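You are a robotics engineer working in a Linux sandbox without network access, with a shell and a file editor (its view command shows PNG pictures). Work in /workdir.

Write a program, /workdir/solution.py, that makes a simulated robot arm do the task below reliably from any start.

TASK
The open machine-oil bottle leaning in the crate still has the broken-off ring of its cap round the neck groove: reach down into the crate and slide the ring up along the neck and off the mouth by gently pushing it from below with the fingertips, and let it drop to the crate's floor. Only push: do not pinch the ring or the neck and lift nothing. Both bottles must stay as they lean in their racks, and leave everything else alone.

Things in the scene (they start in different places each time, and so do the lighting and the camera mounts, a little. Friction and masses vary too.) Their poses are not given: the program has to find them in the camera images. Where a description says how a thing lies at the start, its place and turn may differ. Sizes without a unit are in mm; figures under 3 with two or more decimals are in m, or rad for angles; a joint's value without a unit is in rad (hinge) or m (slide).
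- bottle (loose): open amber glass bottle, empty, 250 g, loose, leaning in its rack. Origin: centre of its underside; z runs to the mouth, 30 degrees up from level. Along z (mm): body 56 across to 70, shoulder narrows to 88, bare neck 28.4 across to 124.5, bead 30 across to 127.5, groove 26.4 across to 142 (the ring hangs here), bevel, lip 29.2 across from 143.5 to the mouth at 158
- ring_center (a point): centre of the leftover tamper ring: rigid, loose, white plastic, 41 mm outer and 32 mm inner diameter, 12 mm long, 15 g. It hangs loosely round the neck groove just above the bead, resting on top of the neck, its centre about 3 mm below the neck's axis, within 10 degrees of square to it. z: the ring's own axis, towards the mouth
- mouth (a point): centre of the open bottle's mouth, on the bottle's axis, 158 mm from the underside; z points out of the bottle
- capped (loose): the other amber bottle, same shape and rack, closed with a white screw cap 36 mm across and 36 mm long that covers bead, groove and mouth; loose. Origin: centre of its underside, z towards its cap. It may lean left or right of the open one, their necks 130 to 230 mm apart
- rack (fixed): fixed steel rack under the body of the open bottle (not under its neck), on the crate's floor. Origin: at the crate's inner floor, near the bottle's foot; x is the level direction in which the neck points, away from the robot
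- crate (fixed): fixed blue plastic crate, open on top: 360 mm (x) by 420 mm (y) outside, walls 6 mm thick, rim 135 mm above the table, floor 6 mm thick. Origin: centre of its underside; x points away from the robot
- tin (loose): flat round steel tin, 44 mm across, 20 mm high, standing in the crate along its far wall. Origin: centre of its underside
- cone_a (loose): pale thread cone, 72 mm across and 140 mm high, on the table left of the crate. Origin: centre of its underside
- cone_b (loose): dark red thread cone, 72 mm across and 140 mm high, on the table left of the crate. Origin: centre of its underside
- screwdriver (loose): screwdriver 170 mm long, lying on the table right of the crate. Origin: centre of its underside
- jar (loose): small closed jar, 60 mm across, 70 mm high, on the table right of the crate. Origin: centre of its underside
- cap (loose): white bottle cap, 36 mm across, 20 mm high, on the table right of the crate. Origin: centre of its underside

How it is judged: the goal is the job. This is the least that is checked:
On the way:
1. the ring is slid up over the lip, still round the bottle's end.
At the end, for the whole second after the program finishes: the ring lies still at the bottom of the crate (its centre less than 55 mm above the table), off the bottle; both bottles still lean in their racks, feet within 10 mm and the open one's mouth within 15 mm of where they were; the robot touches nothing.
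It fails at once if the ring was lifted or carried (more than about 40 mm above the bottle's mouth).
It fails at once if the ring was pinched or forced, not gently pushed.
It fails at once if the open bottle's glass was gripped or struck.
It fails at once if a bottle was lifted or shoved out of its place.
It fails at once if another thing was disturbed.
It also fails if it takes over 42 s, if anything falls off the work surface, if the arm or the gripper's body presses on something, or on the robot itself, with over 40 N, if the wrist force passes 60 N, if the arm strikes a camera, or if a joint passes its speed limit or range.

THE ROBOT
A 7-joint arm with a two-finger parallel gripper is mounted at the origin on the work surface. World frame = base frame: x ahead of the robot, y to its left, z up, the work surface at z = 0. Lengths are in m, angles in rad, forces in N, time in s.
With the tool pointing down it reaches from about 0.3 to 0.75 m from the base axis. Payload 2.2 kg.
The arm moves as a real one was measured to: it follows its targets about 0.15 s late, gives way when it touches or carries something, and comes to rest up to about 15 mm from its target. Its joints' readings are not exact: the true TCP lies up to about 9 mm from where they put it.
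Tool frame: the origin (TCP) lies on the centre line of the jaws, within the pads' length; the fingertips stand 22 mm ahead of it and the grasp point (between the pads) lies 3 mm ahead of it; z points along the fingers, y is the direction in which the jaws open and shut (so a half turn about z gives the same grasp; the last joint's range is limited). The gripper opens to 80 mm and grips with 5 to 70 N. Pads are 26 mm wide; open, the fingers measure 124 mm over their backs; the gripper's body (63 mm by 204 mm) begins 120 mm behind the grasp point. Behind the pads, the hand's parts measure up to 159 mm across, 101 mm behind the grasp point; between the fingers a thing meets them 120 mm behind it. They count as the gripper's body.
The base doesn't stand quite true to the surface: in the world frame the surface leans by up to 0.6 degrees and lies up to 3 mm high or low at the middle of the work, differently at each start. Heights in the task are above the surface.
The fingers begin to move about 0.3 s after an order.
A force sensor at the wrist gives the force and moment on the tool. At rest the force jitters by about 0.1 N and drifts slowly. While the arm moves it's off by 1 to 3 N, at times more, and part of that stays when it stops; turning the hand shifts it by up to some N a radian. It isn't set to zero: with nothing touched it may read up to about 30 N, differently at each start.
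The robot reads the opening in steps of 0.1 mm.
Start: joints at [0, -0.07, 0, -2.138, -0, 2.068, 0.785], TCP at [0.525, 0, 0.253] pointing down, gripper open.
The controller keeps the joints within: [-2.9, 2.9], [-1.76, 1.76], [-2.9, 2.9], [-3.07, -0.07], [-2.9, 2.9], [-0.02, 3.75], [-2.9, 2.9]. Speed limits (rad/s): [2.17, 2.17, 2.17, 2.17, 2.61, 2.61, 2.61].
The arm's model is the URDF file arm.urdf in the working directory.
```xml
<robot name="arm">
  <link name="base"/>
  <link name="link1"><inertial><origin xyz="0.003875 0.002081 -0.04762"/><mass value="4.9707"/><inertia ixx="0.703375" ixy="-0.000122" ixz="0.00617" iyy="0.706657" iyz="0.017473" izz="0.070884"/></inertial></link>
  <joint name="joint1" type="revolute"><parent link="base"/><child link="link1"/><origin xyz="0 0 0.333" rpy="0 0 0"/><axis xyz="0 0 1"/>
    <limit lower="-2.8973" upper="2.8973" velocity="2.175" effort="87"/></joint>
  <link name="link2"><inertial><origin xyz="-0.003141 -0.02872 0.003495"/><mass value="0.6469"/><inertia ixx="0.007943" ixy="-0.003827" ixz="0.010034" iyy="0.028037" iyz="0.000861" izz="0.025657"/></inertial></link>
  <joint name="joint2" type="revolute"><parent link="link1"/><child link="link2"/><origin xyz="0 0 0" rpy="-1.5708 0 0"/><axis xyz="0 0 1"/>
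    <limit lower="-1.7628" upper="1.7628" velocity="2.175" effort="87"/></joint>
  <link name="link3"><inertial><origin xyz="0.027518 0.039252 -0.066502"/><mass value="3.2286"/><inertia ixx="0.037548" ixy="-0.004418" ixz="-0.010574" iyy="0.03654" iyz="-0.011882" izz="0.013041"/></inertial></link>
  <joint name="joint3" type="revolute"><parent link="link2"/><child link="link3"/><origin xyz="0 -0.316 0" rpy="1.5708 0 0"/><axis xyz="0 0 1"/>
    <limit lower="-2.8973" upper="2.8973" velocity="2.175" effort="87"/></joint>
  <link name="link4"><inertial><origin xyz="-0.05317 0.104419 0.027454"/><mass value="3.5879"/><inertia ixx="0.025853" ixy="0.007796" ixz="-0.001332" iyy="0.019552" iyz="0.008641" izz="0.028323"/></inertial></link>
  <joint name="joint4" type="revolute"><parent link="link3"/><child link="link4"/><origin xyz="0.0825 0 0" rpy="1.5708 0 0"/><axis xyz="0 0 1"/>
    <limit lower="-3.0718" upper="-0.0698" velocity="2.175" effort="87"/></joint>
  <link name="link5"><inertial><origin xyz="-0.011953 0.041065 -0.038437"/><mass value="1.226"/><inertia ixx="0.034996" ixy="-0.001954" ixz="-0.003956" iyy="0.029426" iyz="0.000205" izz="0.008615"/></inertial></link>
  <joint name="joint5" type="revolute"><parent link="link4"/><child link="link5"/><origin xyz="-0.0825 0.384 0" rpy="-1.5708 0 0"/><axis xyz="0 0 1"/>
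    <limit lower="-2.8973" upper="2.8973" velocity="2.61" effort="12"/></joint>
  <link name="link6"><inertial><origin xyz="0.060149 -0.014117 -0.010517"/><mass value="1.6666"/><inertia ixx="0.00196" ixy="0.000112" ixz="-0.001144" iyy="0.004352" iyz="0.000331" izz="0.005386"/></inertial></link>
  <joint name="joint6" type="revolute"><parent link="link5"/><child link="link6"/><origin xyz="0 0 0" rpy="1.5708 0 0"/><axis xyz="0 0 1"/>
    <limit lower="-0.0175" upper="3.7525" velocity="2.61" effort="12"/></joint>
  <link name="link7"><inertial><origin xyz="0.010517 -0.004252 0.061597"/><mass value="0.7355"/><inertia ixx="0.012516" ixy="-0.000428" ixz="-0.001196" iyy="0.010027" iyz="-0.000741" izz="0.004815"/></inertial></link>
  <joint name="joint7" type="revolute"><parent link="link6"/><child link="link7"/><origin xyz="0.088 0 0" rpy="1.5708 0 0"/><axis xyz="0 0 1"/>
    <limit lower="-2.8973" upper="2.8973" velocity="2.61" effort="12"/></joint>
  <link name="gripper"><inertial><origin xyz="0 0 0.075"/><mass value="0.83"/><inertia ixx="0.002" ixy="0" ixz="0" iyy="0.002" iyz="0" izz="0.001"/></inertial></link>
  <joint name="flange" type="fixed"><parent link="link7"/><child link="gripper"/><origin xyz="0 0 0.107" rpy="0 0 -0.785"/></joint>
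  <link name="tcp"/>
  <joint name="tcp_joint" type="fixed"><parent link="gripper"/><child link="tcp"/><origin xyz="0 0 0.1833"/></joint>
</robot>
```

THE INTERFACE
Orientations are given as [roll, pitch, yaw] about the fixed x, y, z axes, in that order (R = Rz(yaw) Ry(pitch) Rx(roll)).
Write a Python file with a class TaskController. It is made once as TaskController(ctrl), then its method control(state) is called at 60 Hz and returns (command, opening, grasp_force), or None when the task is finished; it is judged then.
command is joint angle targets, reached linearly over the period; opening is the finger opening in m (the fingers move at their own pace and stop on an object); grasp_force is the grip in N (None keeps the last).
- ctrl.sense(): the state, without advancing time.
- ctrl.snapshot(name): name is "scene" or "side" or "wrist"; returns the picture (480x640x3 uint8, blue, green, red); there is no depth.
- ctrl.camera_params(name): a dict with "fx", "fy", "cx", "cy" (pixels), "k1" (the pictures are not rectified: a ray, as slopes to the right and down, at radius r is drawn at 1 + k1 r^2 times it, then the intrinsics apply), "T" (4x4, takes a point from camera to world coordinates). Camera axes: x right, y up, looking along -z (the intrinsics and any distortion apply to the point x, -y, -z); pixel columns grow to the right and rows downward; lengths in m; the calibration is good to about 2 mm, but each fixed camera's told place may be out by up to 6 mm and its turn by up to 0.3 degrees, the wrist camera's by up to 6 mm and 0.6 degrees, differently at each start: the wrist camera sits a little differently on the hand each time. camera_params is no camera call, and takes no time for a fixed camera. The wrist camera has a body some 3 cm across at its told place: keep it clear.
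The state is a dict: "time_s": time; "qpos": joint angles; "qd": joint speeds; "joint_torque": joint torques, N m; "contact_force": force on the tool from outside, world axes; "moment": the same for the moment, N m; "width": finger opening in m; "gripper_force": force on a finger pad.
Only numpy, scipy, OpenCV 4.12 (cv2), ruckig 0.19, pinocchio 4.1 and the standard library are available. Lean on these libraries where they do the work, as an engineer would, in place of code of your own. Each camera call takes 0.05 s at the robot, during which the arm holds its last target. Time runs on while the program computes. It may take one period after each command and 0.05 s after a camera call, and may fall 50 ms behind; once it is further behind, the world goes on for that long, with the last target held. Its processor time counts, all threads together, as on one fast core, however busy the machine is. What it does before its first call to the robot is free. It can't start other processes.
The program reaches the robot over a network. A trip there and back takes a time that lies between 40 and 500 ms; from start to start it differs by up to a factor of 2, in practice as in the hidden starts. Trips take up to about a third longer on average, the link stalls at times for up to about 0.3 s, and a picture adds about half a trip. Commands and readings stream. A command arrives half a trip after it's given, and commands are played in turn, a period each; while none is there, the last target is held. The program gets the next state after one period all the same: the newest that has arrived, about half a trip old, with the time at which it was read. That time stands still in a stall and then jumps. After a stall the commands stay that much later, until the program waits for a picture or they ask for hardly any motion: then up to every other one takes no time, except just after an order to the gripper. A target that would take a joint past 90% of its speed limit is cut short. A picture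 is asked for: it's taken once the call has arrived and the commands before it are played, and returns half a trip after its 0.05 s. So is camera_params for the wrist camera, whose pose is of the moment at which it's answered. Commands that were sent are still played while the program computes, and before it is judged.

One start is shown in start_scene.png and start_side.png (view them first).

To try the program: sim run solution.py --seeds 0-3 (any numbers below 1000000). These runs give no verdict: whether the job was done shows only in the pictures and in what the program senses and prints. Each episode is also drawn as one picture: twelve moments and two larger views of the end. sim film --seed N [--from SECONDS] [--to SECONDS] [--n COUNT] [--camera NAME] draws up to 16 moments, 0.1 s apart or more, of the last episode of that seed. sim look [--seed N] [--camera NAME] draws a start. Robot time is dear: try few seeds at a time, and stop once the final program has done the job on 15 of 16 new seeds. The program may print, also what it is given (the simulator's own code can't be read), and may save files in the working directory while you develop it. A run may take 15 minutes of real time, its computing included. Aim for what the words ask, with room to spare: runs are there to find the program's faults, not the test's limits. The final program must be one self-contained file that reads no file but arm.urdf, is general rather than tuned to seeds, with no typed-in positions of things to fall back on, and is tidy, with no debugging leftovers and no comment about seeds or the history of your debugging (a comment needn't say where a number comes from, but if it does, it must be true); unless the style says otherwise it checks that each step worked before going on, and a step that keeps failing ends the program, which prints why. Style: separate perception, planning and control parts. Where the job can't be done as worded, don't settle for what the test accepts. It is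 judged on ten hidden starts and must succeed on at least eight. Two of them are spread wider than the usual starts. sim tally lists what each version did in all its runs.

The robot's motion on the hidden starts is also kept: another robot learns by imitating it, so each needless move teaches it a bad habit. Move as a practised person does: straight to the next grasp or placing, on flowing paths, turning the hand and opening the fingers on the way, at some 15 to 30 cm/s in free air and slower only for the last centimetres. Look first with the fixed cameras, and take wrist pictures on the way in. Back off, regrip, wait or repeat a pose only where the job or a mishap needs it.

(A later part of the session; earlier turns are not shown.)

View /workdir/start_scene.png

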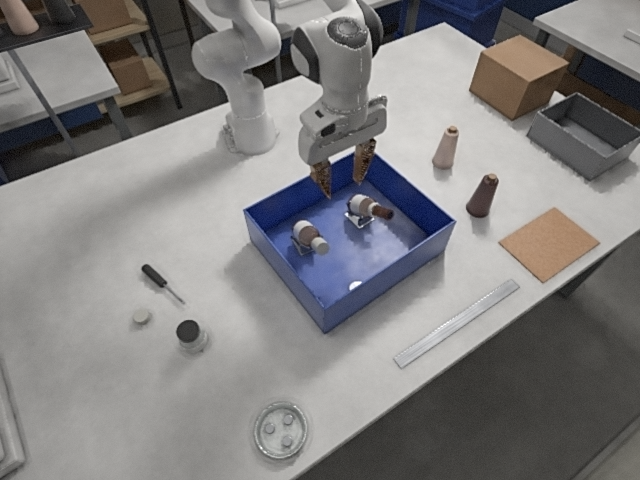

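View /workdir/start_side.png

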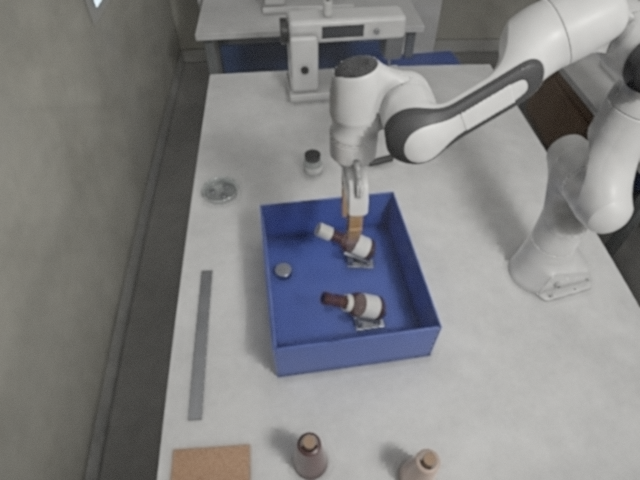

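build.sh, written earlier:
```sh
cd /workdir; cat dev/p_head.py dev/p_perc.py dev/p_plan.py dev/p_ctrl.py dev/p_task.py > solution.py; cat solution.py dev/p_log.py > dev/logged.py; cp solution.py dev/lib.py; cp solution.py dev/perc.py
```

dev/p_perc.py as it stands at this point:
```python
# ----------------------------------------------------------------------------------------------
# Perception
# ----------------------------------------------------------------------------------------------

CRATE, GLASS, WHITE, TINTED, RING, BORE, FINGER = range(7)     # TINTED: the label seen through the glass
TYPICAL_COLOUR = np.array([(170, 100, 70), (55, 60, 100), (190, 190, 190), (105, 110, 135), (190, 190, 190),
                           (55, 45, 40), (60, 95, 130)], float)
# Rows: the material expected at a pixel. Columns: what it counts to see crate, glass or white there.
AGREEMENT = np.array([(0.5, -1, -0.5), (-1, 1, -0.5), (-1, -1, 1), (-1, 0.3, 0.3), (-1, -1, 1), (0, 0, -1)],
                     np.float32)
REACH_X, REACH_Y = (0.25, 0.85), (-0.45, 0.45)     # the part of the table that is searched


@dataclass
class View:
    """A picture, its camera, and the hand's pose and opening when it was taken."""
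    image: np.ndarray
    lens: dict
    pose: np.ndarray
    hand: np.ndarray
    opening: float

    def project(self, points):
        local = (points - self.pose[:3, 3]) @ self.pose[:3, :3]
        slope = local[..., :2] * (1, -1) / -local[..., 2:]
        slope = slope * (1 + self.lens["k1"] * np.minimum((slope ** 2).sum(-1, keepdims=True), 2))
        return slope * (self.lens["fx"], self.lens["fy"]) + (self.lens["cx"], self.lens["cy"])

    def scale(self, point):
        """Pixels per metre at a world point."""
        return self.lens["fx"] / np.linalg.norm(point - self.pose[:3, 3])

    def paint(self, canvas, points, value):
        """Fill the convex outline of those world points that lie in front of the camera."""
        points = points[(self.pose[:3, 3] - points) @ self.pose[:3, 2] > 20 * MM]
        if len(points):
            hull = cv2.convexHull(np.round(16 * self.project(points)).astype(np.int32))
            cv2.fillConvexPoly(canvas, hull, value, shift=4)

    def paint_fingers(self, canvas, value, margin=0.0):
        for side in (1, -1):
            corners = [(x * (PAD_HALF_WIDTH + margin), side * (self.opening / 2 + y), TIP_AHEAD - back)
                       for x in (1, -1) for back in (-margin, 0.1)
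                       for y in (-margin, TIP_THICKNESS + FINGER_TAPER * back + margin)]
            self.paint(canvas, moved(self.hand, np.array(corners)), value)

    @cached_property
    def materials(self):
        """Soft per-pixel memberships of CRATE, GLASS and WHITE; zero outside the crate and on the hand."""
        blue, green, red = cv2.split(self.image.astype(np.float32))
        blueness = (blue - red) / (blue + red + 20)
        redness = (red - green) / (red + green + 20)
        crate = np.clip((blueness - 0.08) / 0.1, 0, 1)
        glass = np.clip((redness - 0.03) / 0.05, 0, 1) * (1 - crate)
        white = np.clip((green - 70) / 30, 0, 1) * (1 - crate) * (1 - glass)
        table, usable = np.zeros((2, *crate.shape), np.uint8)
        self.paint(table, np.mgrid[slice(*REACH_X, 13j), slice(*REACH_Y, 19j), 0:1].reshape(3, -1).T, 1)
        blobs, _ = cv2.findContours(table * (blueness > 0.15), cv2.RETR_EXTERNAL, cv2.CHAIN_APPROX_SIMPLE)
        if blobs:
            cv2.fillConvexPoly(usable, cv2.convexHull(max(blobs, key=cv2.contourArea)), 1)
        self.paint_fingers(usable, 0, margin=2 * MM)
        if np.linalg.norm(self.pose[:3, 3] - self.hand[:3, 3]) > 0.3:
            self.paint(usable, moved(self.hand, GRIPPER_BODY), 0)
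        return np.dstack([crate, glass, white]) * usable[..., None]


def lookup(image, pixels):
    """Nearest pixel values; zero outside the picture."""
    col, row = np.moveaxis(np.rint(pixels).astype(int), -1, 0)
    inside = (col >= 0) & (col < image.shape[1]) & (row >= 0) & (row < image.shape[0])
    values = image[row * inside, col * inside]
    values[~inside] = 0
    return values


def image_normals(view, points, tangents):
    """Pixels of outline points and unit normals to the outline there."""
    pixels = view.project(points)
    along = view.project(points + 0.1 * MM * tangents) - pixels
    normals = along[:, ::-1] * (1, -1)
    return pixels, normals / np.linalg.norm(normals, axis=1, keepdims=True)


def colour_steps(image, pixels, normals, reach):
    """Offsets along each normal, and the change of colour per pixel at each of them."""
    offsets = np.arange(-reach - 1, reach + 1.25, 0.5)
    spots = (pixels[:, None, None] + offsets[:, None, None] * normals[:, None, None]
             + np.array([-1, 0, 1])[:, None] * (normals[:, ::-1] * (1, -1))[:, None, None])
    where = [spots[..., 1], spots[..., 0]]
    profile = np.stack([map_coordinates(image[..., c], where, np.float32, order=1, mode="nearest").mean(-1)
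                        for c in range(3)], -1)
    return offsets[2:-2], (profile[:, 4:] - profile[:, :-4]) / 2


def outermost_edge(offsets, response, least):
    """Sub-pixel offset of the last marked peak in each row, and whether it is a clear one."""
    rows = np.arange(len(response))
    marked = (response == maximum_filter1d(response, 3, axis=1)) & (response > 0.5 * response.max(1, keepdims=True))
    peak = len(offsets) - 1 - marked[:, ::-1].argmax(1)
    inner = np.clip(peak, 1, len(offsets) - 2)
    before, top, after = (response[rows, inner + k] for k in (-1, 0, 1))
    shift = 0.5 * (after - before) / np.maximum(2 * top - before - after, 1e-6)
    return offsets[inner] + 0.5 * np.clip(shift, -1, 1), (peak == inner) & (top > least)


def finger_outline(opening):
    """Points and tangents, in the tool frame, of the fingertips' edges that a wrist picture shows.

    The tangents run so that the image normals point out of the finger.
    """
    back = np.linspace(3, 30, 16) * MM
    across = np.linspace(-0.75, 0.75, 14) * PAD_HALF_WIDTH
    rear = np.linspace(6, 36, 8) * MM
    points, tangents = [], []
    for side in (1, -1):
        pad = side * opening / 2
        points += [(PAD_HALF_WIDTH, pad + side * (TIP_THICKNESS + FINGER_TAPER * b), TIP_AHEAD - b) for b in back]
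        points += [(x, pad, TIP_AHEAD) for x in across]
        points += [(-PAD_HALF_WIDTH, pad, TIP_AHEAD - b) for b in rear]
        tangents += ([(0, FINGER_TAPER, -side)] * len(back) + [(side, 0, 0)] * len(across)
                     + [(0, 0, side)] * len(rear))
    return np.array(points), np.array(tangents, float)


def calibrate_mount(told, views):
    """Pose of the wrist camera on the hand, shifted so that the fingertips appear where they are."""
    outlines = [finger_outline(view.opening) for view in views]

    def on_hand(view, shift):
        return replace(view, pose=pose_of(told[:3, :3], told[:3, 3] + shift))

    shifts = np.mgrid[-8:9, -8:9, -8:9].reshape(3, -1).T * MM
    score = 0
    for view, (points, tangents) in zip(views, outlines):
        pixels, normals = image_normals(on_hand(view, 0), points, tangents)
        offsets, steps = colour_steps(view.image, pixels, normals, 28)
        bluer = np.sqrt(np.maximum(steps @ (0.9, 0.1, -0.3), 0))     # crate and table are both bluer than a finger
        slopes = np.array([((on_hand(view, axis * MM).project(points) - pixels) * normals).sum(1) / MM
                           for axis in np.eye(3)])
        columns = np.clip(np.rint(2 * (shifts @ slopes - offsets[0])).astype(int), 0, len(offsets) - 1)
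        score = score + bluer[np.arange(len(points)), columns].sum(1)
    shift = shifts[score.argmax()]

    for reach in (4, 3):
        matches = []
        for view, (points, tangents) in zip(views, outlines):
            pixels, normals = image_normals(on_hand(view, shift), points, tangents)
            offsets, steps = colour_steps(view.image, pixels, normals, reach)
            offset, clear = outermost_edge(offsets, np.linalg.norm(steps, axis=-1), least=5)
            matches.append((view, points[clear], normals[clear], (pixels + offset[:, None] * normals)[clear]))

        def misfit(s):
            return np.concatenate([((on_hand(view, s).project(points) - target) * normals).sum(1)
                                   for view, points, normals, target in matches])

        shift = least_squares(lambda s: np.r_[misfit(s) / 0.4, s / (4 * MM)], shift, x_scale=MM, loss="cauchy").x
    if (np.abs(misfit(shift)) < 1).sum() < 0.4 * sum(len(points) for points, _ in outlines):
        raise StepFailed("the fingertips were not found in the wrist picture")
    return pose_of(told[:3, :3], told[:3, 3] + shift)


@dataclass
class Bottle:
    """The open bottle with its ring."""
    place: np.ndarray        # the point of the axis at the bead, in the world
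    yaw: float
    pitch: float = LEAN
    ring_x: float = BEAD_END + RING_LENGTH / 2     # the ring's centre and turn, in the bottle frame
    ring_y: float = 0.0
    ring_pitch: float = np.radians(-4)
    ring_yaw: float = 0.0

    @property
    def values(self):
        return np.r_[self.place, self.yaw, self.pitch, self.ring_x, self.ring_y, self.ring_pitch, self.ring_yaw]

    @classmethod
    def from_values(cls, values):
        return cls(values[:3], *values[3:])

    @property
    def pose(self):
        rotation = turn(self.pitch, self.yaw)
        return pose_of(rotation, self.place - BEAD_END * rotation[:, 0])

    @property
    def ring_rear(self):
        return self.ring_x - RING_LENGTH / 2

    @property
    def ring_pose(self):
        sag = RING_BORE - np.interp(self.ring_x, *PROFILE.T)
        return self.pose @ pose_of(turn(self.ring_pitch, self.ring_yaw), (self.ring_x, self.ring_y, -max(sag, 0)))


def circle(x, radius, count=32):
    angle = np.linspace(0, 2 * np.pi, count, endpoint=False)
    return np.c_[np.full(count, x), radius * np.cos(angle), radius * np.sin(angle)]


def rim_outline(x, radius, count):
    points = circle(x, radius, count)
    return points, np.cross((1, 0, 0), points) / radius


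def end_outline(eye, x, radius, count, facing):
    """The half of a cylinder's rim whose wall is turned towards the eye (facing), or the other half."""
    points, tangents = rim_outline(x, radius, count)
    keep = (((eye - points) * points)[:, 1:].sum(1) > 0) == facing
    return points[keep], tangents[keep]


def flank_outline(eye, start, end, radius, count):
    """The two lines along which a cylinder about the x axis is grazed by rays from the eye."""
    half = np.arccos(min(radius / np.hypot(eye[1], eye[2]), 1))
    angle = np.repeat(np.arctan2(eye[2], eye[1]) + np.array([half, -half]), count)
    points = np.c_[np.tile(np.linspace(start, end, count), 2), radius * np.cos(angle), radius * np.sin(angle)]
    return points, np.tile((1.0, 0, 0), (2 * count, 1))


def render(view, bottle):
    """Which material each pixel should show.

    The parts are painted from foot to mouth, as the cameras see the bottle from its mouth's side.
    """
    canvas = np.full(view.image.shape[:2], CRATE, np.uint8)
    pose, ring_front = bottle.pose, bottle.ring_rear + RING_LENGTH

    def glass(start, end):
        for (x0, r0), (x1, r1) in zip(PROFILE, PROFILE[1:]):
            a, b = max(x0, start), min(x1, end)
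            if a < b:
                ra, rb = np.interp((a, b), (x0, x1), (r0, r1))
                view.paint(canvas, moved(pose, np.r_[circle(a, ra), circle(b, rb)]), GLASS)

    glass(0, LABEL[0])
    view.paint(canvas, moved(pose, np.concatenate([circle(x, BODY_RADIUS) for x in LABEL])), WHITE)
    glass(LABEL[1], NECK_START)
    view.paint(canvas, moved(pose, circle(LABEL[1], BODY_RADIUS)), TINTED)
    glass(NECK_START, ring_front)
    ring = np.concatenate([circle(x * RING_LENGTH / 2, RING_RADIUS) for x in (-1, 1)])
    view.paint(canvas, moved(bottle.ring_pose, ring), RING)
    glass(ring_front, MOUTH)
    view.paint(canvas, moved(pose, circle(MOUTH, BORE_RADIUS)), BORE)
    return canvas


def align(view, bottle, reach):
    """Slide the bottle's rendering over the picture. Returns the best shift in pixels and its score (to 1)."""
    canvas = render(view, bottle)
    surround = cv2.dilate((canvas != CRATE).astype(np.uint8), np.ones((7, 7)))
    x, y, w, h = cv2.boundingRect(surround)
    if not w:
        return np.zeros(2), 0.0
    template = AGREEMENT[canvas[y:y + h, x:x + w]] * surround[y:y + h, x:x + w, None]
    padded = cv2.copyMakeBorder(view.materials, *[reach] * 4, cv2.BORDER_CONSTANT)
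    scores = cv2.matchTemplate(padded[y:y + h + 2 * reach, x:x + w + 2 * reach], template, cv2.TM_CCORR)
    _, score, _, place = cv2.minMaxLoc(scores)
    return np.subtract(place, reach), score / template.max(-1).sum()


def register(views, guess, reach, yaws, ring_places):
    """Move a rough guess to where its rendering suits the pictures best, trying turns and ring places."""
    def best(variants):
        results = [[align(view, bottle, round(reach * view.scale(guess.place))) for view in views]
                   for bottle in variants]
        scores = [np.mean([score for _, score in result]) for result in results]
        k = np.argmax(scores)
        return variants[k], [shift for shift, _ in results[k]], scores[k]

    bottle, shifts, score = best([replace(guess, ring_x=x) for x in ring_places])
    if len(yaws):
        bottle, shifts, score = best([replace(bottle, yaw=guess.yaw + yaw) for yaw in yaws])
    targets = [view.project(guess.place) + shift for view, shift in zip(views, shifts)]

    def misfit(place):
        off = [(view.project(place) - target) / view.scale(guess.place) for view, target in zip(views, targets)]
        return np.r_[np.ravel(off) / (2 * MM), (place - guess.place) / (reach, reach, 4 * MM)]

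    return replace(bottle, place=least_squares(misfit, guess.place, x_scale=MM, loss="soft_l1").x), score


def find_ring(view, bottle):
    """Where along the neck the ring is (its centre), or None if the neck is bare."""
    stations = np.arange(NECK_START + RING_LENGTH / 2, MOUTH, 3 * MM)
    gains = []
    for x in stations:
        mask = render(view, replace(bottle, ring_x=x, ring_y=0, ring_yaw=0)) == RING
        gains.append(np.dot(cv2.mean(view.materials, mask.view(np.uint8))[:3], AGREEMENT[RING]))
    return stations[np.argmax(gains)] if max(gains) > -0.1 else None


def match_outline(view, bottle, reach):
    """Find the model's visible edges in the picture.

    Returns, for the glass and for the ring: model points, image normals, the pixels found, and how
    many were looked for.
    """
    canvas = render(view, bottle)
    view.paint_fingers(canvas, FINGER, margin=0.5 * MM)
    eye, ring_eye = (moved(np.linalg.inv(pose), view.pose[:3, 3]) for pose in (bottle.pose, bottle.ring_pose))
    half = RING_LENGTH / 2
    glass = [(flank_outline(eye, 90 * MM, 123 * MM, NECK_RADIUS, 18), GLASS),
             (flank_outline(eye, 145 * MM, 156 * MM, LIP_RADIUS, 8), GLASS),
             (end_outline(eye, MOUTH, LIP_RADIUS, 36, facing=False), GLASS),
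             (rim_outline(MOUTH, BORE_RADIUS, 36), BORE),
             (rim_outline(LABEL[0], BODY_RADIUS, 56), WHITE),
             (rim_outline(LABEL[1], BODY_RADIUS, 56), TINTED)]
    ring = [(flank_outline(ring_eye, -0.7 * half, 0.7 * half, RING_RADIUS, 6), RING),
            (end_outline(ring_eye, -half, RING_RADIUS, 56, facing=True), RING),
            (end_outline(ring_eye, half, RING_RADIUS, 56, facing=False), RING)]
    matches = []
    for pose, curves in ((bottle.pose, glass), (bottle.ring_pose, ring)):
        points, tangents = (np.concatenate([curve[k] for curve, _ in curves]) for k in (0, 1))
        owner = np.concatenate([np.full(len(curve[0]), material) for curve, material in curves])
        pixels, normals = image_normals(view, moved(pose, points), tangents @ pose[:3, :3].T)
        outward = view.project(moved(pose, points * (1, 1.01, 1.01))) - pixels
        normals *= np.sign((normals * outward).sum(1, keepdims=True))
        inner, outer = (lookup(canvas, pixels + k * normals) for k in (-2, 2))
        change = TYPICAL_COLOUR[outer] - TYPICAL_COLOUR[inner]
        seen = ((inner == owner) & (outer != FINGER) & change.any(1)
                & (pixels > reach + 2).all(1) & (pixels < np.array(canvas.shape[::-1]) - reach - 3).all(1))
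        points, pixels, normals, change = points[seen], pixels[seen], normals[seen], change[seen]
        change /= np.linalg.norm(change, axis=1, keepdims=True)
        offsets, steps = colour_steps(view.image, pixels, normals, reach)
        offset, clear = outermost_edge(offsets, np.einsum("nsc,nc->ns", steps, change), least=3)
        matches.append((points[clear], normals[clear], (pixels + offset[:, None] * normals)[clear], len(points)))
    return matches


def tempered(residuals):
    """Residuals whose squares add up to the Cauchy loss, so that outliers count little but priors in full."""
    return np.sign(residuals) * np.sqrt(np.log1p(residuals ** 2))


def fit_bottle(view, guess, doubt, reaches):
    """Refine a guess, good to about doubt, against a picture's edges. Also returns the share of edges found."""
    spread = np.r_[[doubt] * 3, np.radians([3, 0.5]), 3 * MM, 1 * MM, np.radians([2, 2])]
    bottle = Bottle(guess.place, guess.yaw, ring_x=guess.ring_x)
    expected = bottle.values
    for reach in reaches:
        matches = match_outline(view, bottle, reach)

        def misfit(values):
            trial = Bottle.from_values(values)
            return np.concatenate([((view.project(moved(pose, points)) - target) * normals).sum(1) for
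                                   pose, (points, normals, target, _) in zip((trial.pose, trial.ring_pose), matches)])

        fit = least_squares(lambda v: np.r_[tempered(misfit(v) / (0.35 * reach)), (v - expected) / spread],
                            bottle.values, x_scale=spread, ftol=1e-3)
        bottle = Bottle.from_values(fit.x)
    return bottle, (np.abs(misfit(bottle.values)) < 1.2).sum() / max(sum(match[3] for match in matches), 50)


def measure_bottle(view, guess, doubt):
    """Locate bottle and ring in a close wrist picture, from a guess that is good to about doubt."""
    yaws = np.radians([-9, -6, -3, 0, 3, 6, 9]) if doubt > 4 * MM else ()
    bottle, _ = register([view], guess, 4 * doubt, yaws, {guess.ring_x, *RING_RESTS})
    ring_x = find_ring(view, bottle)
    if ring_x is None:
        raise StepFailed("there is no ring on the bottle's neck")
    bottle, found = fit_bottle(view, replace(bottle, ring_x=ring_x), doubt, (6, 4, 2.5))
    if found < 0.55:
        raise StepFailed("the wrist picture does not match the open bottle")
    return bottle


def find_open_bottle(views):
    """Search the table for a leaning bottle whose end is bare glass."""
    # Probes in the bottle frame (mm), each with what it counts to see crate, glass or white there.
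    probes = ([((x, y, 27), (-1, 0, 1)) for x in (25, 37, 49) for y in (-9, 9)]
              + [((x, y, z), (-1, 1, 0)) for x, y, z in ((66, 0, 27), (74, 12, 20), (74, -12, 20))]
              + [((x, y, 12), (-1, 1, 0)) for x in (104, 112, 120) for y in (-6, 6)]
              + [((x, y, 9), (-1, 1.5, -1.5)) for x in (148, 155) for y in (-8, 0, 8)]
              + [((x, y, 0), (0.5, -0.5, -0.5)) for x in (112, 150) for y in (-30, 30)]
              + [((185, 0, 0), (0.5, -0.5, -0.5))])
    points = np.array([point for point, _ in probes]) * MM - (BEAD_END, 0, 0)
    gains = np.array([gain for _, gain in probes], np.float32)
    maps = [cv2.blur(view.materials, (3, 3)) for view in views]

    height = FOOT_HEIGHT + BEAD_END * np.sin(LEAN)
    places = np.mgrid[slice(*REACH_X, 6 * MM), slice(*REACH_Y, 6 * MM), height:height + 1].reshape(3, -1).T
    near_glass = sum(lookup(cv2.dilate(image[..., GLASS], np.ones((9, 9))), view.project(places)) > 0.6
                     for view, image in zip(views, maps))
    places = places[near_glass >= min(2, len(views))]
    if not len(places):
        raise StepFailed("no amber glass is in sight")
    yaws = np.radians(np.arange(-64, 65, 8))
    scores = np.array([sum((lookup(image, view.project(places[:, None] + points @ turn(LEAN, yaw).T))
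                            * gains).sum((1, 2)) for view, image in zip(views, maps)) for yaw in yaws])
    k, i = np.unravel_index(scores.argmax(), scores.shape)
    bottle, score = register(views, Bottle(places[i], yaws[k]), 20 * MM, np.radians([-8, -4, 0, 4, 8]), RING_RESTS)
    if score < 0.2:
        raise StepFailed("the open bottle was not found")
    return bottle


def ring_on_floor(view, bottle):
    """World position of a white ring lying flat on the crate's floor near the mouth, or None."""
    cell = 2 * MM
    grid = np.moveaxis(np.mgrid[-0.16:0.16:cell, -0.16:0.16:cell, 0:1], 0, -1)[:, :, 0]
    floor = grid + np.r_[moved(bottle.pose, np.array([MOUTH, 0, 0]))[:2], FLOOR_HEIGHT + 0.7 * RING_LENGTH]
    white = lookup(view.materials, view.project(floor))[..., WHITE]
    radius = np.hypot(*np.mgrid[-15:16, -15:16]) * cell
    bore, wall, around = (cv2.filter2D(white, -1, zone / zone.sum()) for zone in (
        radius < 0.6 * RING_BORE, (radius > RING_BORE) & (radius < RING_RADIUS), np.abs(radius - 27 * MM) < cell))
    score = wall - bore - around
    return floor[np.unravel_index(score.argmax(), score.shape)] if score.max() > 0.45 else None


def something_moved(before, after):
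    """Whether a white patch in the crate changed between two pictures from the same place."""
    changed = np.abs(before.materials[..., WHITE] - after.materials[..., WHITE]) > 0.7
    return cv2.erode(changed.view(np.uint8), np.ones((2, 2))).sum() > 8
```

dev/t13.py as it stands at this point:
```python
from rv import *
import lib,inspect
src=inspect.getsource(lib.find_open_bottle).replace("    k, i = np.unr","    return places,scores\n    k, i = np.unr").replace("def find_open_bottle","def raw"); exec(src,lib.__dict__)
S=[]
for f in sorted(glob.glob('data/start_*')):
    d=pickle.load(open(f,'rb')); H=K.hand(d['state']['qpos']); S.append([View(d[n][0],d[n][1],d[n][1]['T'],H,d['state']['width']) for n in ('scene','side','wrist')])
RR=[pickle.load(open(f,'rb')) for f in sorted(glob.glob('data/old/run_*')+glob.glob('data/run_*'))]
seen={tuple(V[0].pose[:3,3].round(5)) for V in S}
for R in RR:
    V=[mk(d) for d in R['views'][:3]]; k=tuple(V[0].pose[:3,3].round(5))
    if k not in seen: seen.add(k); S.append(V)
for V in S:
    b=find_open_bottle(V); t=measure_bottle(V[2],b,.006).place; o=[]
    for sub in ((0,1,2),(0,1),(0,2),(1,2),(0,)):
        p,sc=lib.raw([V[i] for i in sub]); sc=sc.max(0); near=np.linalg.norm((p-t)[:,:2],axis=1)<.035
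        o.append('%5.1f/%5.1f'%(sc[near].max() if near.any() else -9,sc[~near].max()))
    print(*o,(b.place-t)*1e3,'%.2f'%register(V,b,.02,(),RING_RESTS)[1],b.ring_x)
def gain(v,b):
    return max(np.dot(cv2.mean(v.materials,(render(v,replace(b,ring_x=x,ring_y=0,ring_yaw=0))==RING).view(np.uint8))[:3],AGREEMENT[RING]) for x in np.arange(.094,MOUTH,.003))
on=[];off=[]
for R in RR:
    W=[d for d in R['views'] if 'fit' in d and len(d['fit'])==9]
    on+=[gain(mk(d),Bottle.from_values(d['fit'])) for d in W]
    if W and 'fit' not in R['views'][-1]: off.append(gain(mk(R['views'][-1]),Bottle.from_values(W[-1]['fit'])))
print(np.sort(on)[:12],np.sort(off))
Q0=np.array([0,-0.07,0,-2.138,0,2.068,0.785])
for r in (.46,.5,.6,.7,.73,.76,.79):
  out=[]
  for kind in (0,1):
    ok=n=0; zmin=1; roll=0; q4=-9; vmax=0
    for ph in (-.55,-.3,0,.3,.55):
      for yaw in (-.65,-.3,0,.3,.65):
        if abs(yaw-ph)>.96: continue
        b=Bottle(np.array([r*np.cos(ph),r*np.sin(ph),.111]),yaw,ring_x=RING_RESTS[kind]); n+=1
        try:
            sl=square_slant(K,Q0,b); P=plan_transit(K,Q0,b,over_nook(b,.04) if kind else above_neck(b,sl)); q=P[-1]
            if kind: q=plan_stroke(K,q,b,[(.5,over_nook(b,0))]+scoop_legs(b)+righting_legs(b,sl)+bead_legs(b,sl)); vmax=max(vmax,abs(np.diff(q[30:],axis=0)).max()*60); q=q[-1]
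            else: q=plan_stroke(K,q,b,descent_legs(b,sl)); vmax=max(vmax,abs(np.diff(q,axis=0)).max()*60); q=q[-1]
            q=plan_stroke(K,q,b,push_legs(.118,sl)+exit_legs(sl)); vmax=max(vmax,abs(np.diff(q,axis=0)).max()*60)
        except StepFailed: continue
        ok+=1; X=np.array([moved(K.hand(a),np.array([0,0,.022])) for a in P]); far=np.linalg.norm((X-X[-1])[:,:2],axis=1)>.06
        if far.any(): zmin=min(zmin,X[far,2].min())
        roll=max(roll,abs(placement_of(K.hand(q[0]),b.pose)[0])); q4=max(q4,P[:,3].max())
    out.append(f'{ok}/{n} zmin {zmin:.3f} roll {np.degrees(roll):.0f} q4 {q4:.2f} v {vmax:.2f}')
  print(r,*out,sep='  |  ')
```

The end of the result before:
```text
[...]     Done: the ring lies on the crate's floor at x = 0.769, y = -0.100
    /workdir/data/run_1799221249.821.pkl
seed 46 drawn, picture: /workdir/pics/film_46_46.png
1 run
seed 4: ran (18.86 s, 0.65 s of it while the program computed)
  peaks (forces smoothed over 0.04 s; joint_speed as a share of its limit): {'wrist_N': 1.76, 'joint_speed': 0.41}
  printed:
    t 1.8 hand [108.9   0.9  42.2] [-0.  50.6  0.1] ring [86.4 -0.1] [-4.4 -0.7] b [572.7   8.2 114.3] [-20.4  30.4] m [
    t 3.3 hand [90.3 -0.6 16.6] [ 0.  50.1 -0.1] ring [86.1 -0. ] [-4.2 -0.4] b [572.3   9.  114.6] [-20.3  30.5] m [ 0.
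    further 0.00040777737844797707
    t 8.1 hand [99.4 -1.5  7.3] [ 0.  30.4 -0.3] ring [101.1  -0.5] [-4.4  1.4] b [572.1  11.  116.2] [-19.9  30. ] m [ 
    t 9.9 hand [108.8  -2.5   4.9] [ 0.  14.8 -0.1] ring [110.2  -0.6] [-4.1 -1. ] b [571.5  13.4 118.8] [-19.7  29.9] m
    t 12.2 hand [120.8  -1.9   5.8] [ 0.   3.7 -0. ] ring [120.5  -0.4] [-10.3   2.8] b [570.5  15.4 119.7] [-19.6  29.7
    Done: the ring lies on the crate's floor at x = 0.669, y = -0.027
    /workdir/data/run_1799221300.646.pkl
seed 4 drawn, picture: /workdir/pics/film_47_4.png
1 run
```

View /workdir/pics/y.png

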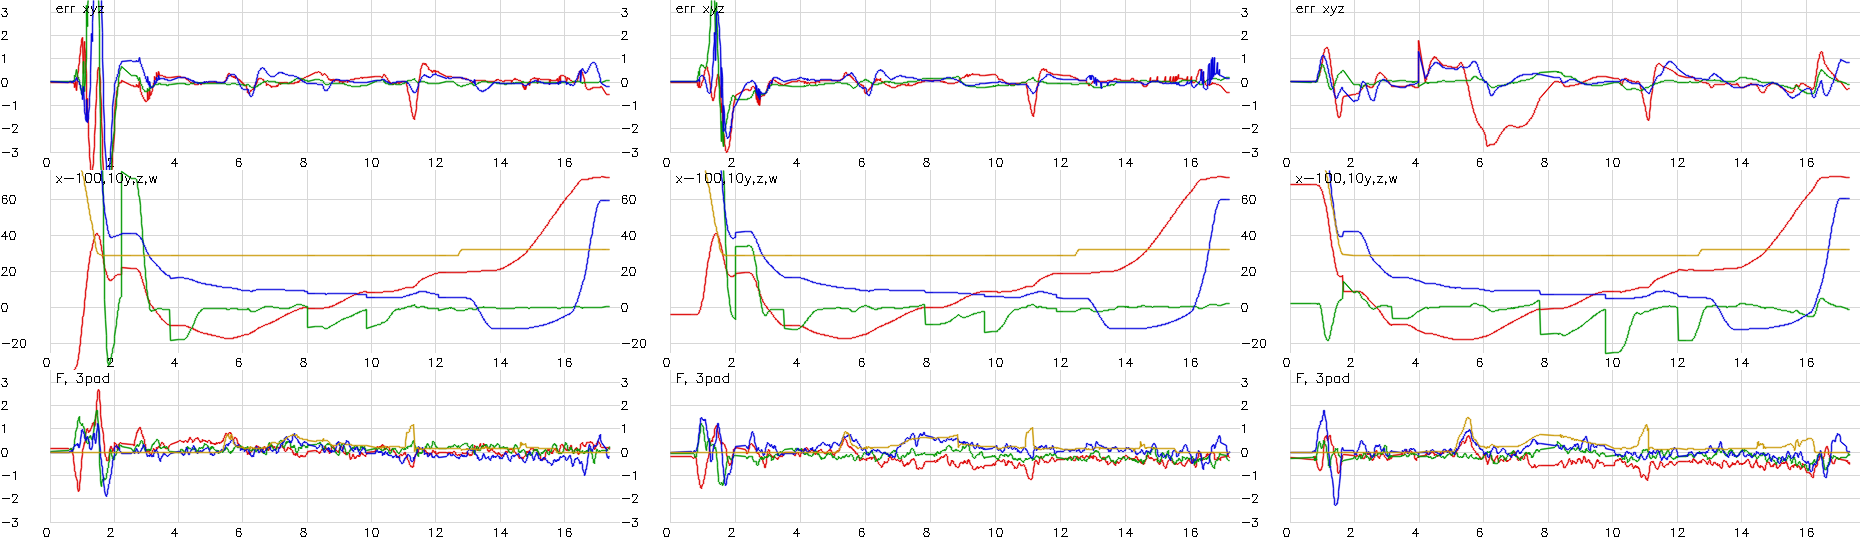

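```bash
cd /workdir; python3 - <<'E'
s=open('dev/p_perc.py').read()
a=s.index("    near_glass = sum("); b=s.index("    k, i = np.unravel_index(scores.argmax(), scores.shape)\n    bottle, score")
s=s[:a]+'''    near_glass = sum(lookup(cv2.dilate(image[..., GLASS], np.ones((9, 9))), view.project(places)) > 0.6
                     for view, image in zip(views, maps))
    in_sight = sum(lookup(image, view.project(places)).sum(1) > 0.3 for view, image in zip(views, maps))
    places = places[near_glass >= np.clip(in_sight, 1, 2)]
    if not len(places):
        raise StepFailed("no amber glass is in sight")

    def agreement(yaw):
        """Mean gain of the probes that can be seen; a few unseen ones weigh it down."""
        probed = places[:, None] + points @ turn(LEAN, yaw).T
        seen = sum(lookup(image, view.project(probed)) for view, image in zip(views, maps))
        return (seen * gains).sum((1, 2)) / (seen.sum((1, 2)) + len(points))

    yaws = np.radians(np.arange(-64, 65, 8))
    scores = np.array([agreement(yaw) for yaw in yaws])
'''+s[b:]
s=s.replace('"""Mean gain of the probes that can be seen; a few unseen ones weigh it down."""','"""About the mean gain of the probes in sight, marked down where few are."""')
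open('dev/p_perc.py','w').write(s)
s=open('dev/t13.py').read()
s=s.replace("o.append('%5.1f/%5.1f'%(sc[near].max() if near.any() else -9,sc[~near].max()))","o.append('%3.0f/%3.0f '%(100*sc[near].max(initial=-.1),100*sc[~near].max(initial=-.1)))").replace("    b=find_open_bottle(V);","    import time; t0=time.process_time(); b=find_open_bottle(V); print('%.2f'%(time.process_time()-t0),end=' ');")
open('dev/t13.py','w').write(s)
E
sh dev/build.sh; OMP_NUM_THREADS=1 python3 dev/t13.py
```

```text
0.32  39/ 24   40/  4   44/ 26   37/ 40   38/  6  [-9.52  8.04 -0.28] 0.41 0.1335
0.26  52/ 18   37/ 24   59/ 34   47/ 35   42/ 35  [-5.29  1.66 -3.07] 0.45 0.1335
0.18  48/ 25   39/ 13   57/ 33   35/ 36   44/ 20  [ 2.55 11.1   3.29] 0.46 0.1335
0.18  54/  8   44/  4   62/ 10   49/ 30   43/ 15  [-2.63  0.51 -1.59] 0.58 0.094
0.18  49/ 13   49/  8   54/ 29   36/ 16   40/ 30  [-8.47  2.03  2.2 ] 0.65 0.1335
0.17  64/ 27   60/ 19   55/ 27   60/ 35   49/ 34  [-9.21  2.76  2.72] 0.69 0.094
0.16  62/ 29   58/ 23   63/ 44   53/ 40   47/ 33  [-6.4   5.39 -7.58] 0.69 0.1335
0.16  53/ -1   46/  2   56/ 12   48/  7   40/ 16  [-4.03  3.15 -3.49] 0.60 0.1335
0.16  46/ 20   33/ 18   54/ 43   51/ 29   45/ 35  [ 1.52 -4.06  4.98] 0.56 0.1335
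0.18  38/ 15   43/ 19   61/ 37   23/ 16   46/ 25  [-6.41  9.22 -5.6 ] 0.57 0.1335
0.24  47/ 10   11/  8   55/ 32   14/ 23   29/ 21  [-4.68  8.06 -0.08] 0.57 0.1335
0.27  53/ 22   39/ 11   60/ 35   39/ 39   45/ 20  [-2.62  0.39  3.84] 0.61 0.1335
0.25  63/  9   49/  3   53/ 19   54/ 19   38/ 24  [-6.55  0.15 -8.82] 0.67 0.1335
0.30  46/ 17   50/ 10   52/ 19   40/ 21   39/ 15  [-6.55  4.13 -6.78] 0.63 0.1335
0.26  52/ 10   49/ -2   56/ 14   39/ 29   43/ 11  [-0.57  4.73  0.8 ] 0.59 0.1335
0.22  34/ -9   23/-10   43/-10   34/ 10   29/-10  [-4.26 -0.17 -2.87] 0.46 0.1335
0.30  66/ 12   54/  1   64/ 13   59/ 27   44/ 13  [-1.54  1.34 -3.46] 0.67 0.094
0.17  62/ -2   52/ 11   60/  9   46/ 14   47/ 20  [-0.32  2.23  2.46] 0.43 0.094
0.20  64/ 12   59/ 15   58/ 19   59/ 22   50/ 27  [-9.82  0.58 -3.64] 0.73 0.094
[0.22 0.27 0.29 0.37 0.38 0.41 0.42 0.43 0.43 0.43 0.43 0.44] [-0.82 -0.81 -0.81 -0.8  -0.8  -0.79 -0.78 -0.78 -0.78 -0.76 -0.75 -0.71]
0.46  |  23/23 zmin 0.193 roll 19 q4 -2.14 v 0.73  |  23/23 zmin 0.181 roll 20 q4 -2.13 v 0.46
0.5  |  23/23 zmin 0.184 roll 23 q4 -2.14 v 1.31  |  23/23 zmin 0.180 roll 21 q4 -2.03 v 0.63
0.6  |  23/23 zmin 0.166 roll 21 q4 -2.14 v 1.39  |  23/23 zmin 0.178 roll 30 q4 -1.60 v 0.81
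0.7  |  23/23 zmin 0.162 roll 21 q4 -2.14 v 0.33  |  23/23 zmin 0.178 roll 24 q4 -0.86 v 0.46
0.73  |  23/23 zmin 0.162 roll 22 q4 -2.04 v 0.31  |  16/23 zmin 0.180 roll 23 q4 -0.68 v 0.48
0.76  |  23/23 zmin 0.162 roll 22 q4 -1.93 v 0.31  |  8/23 zmin 0.183 roll 23 q4 -0.48 v 0.48
0.79  |  23/23 zmin 0.163 roll 22 q4 -1.80 v 0.31  |  8/23 zmin 0.188 roll 39 q4 -0.49 v 0.51
```

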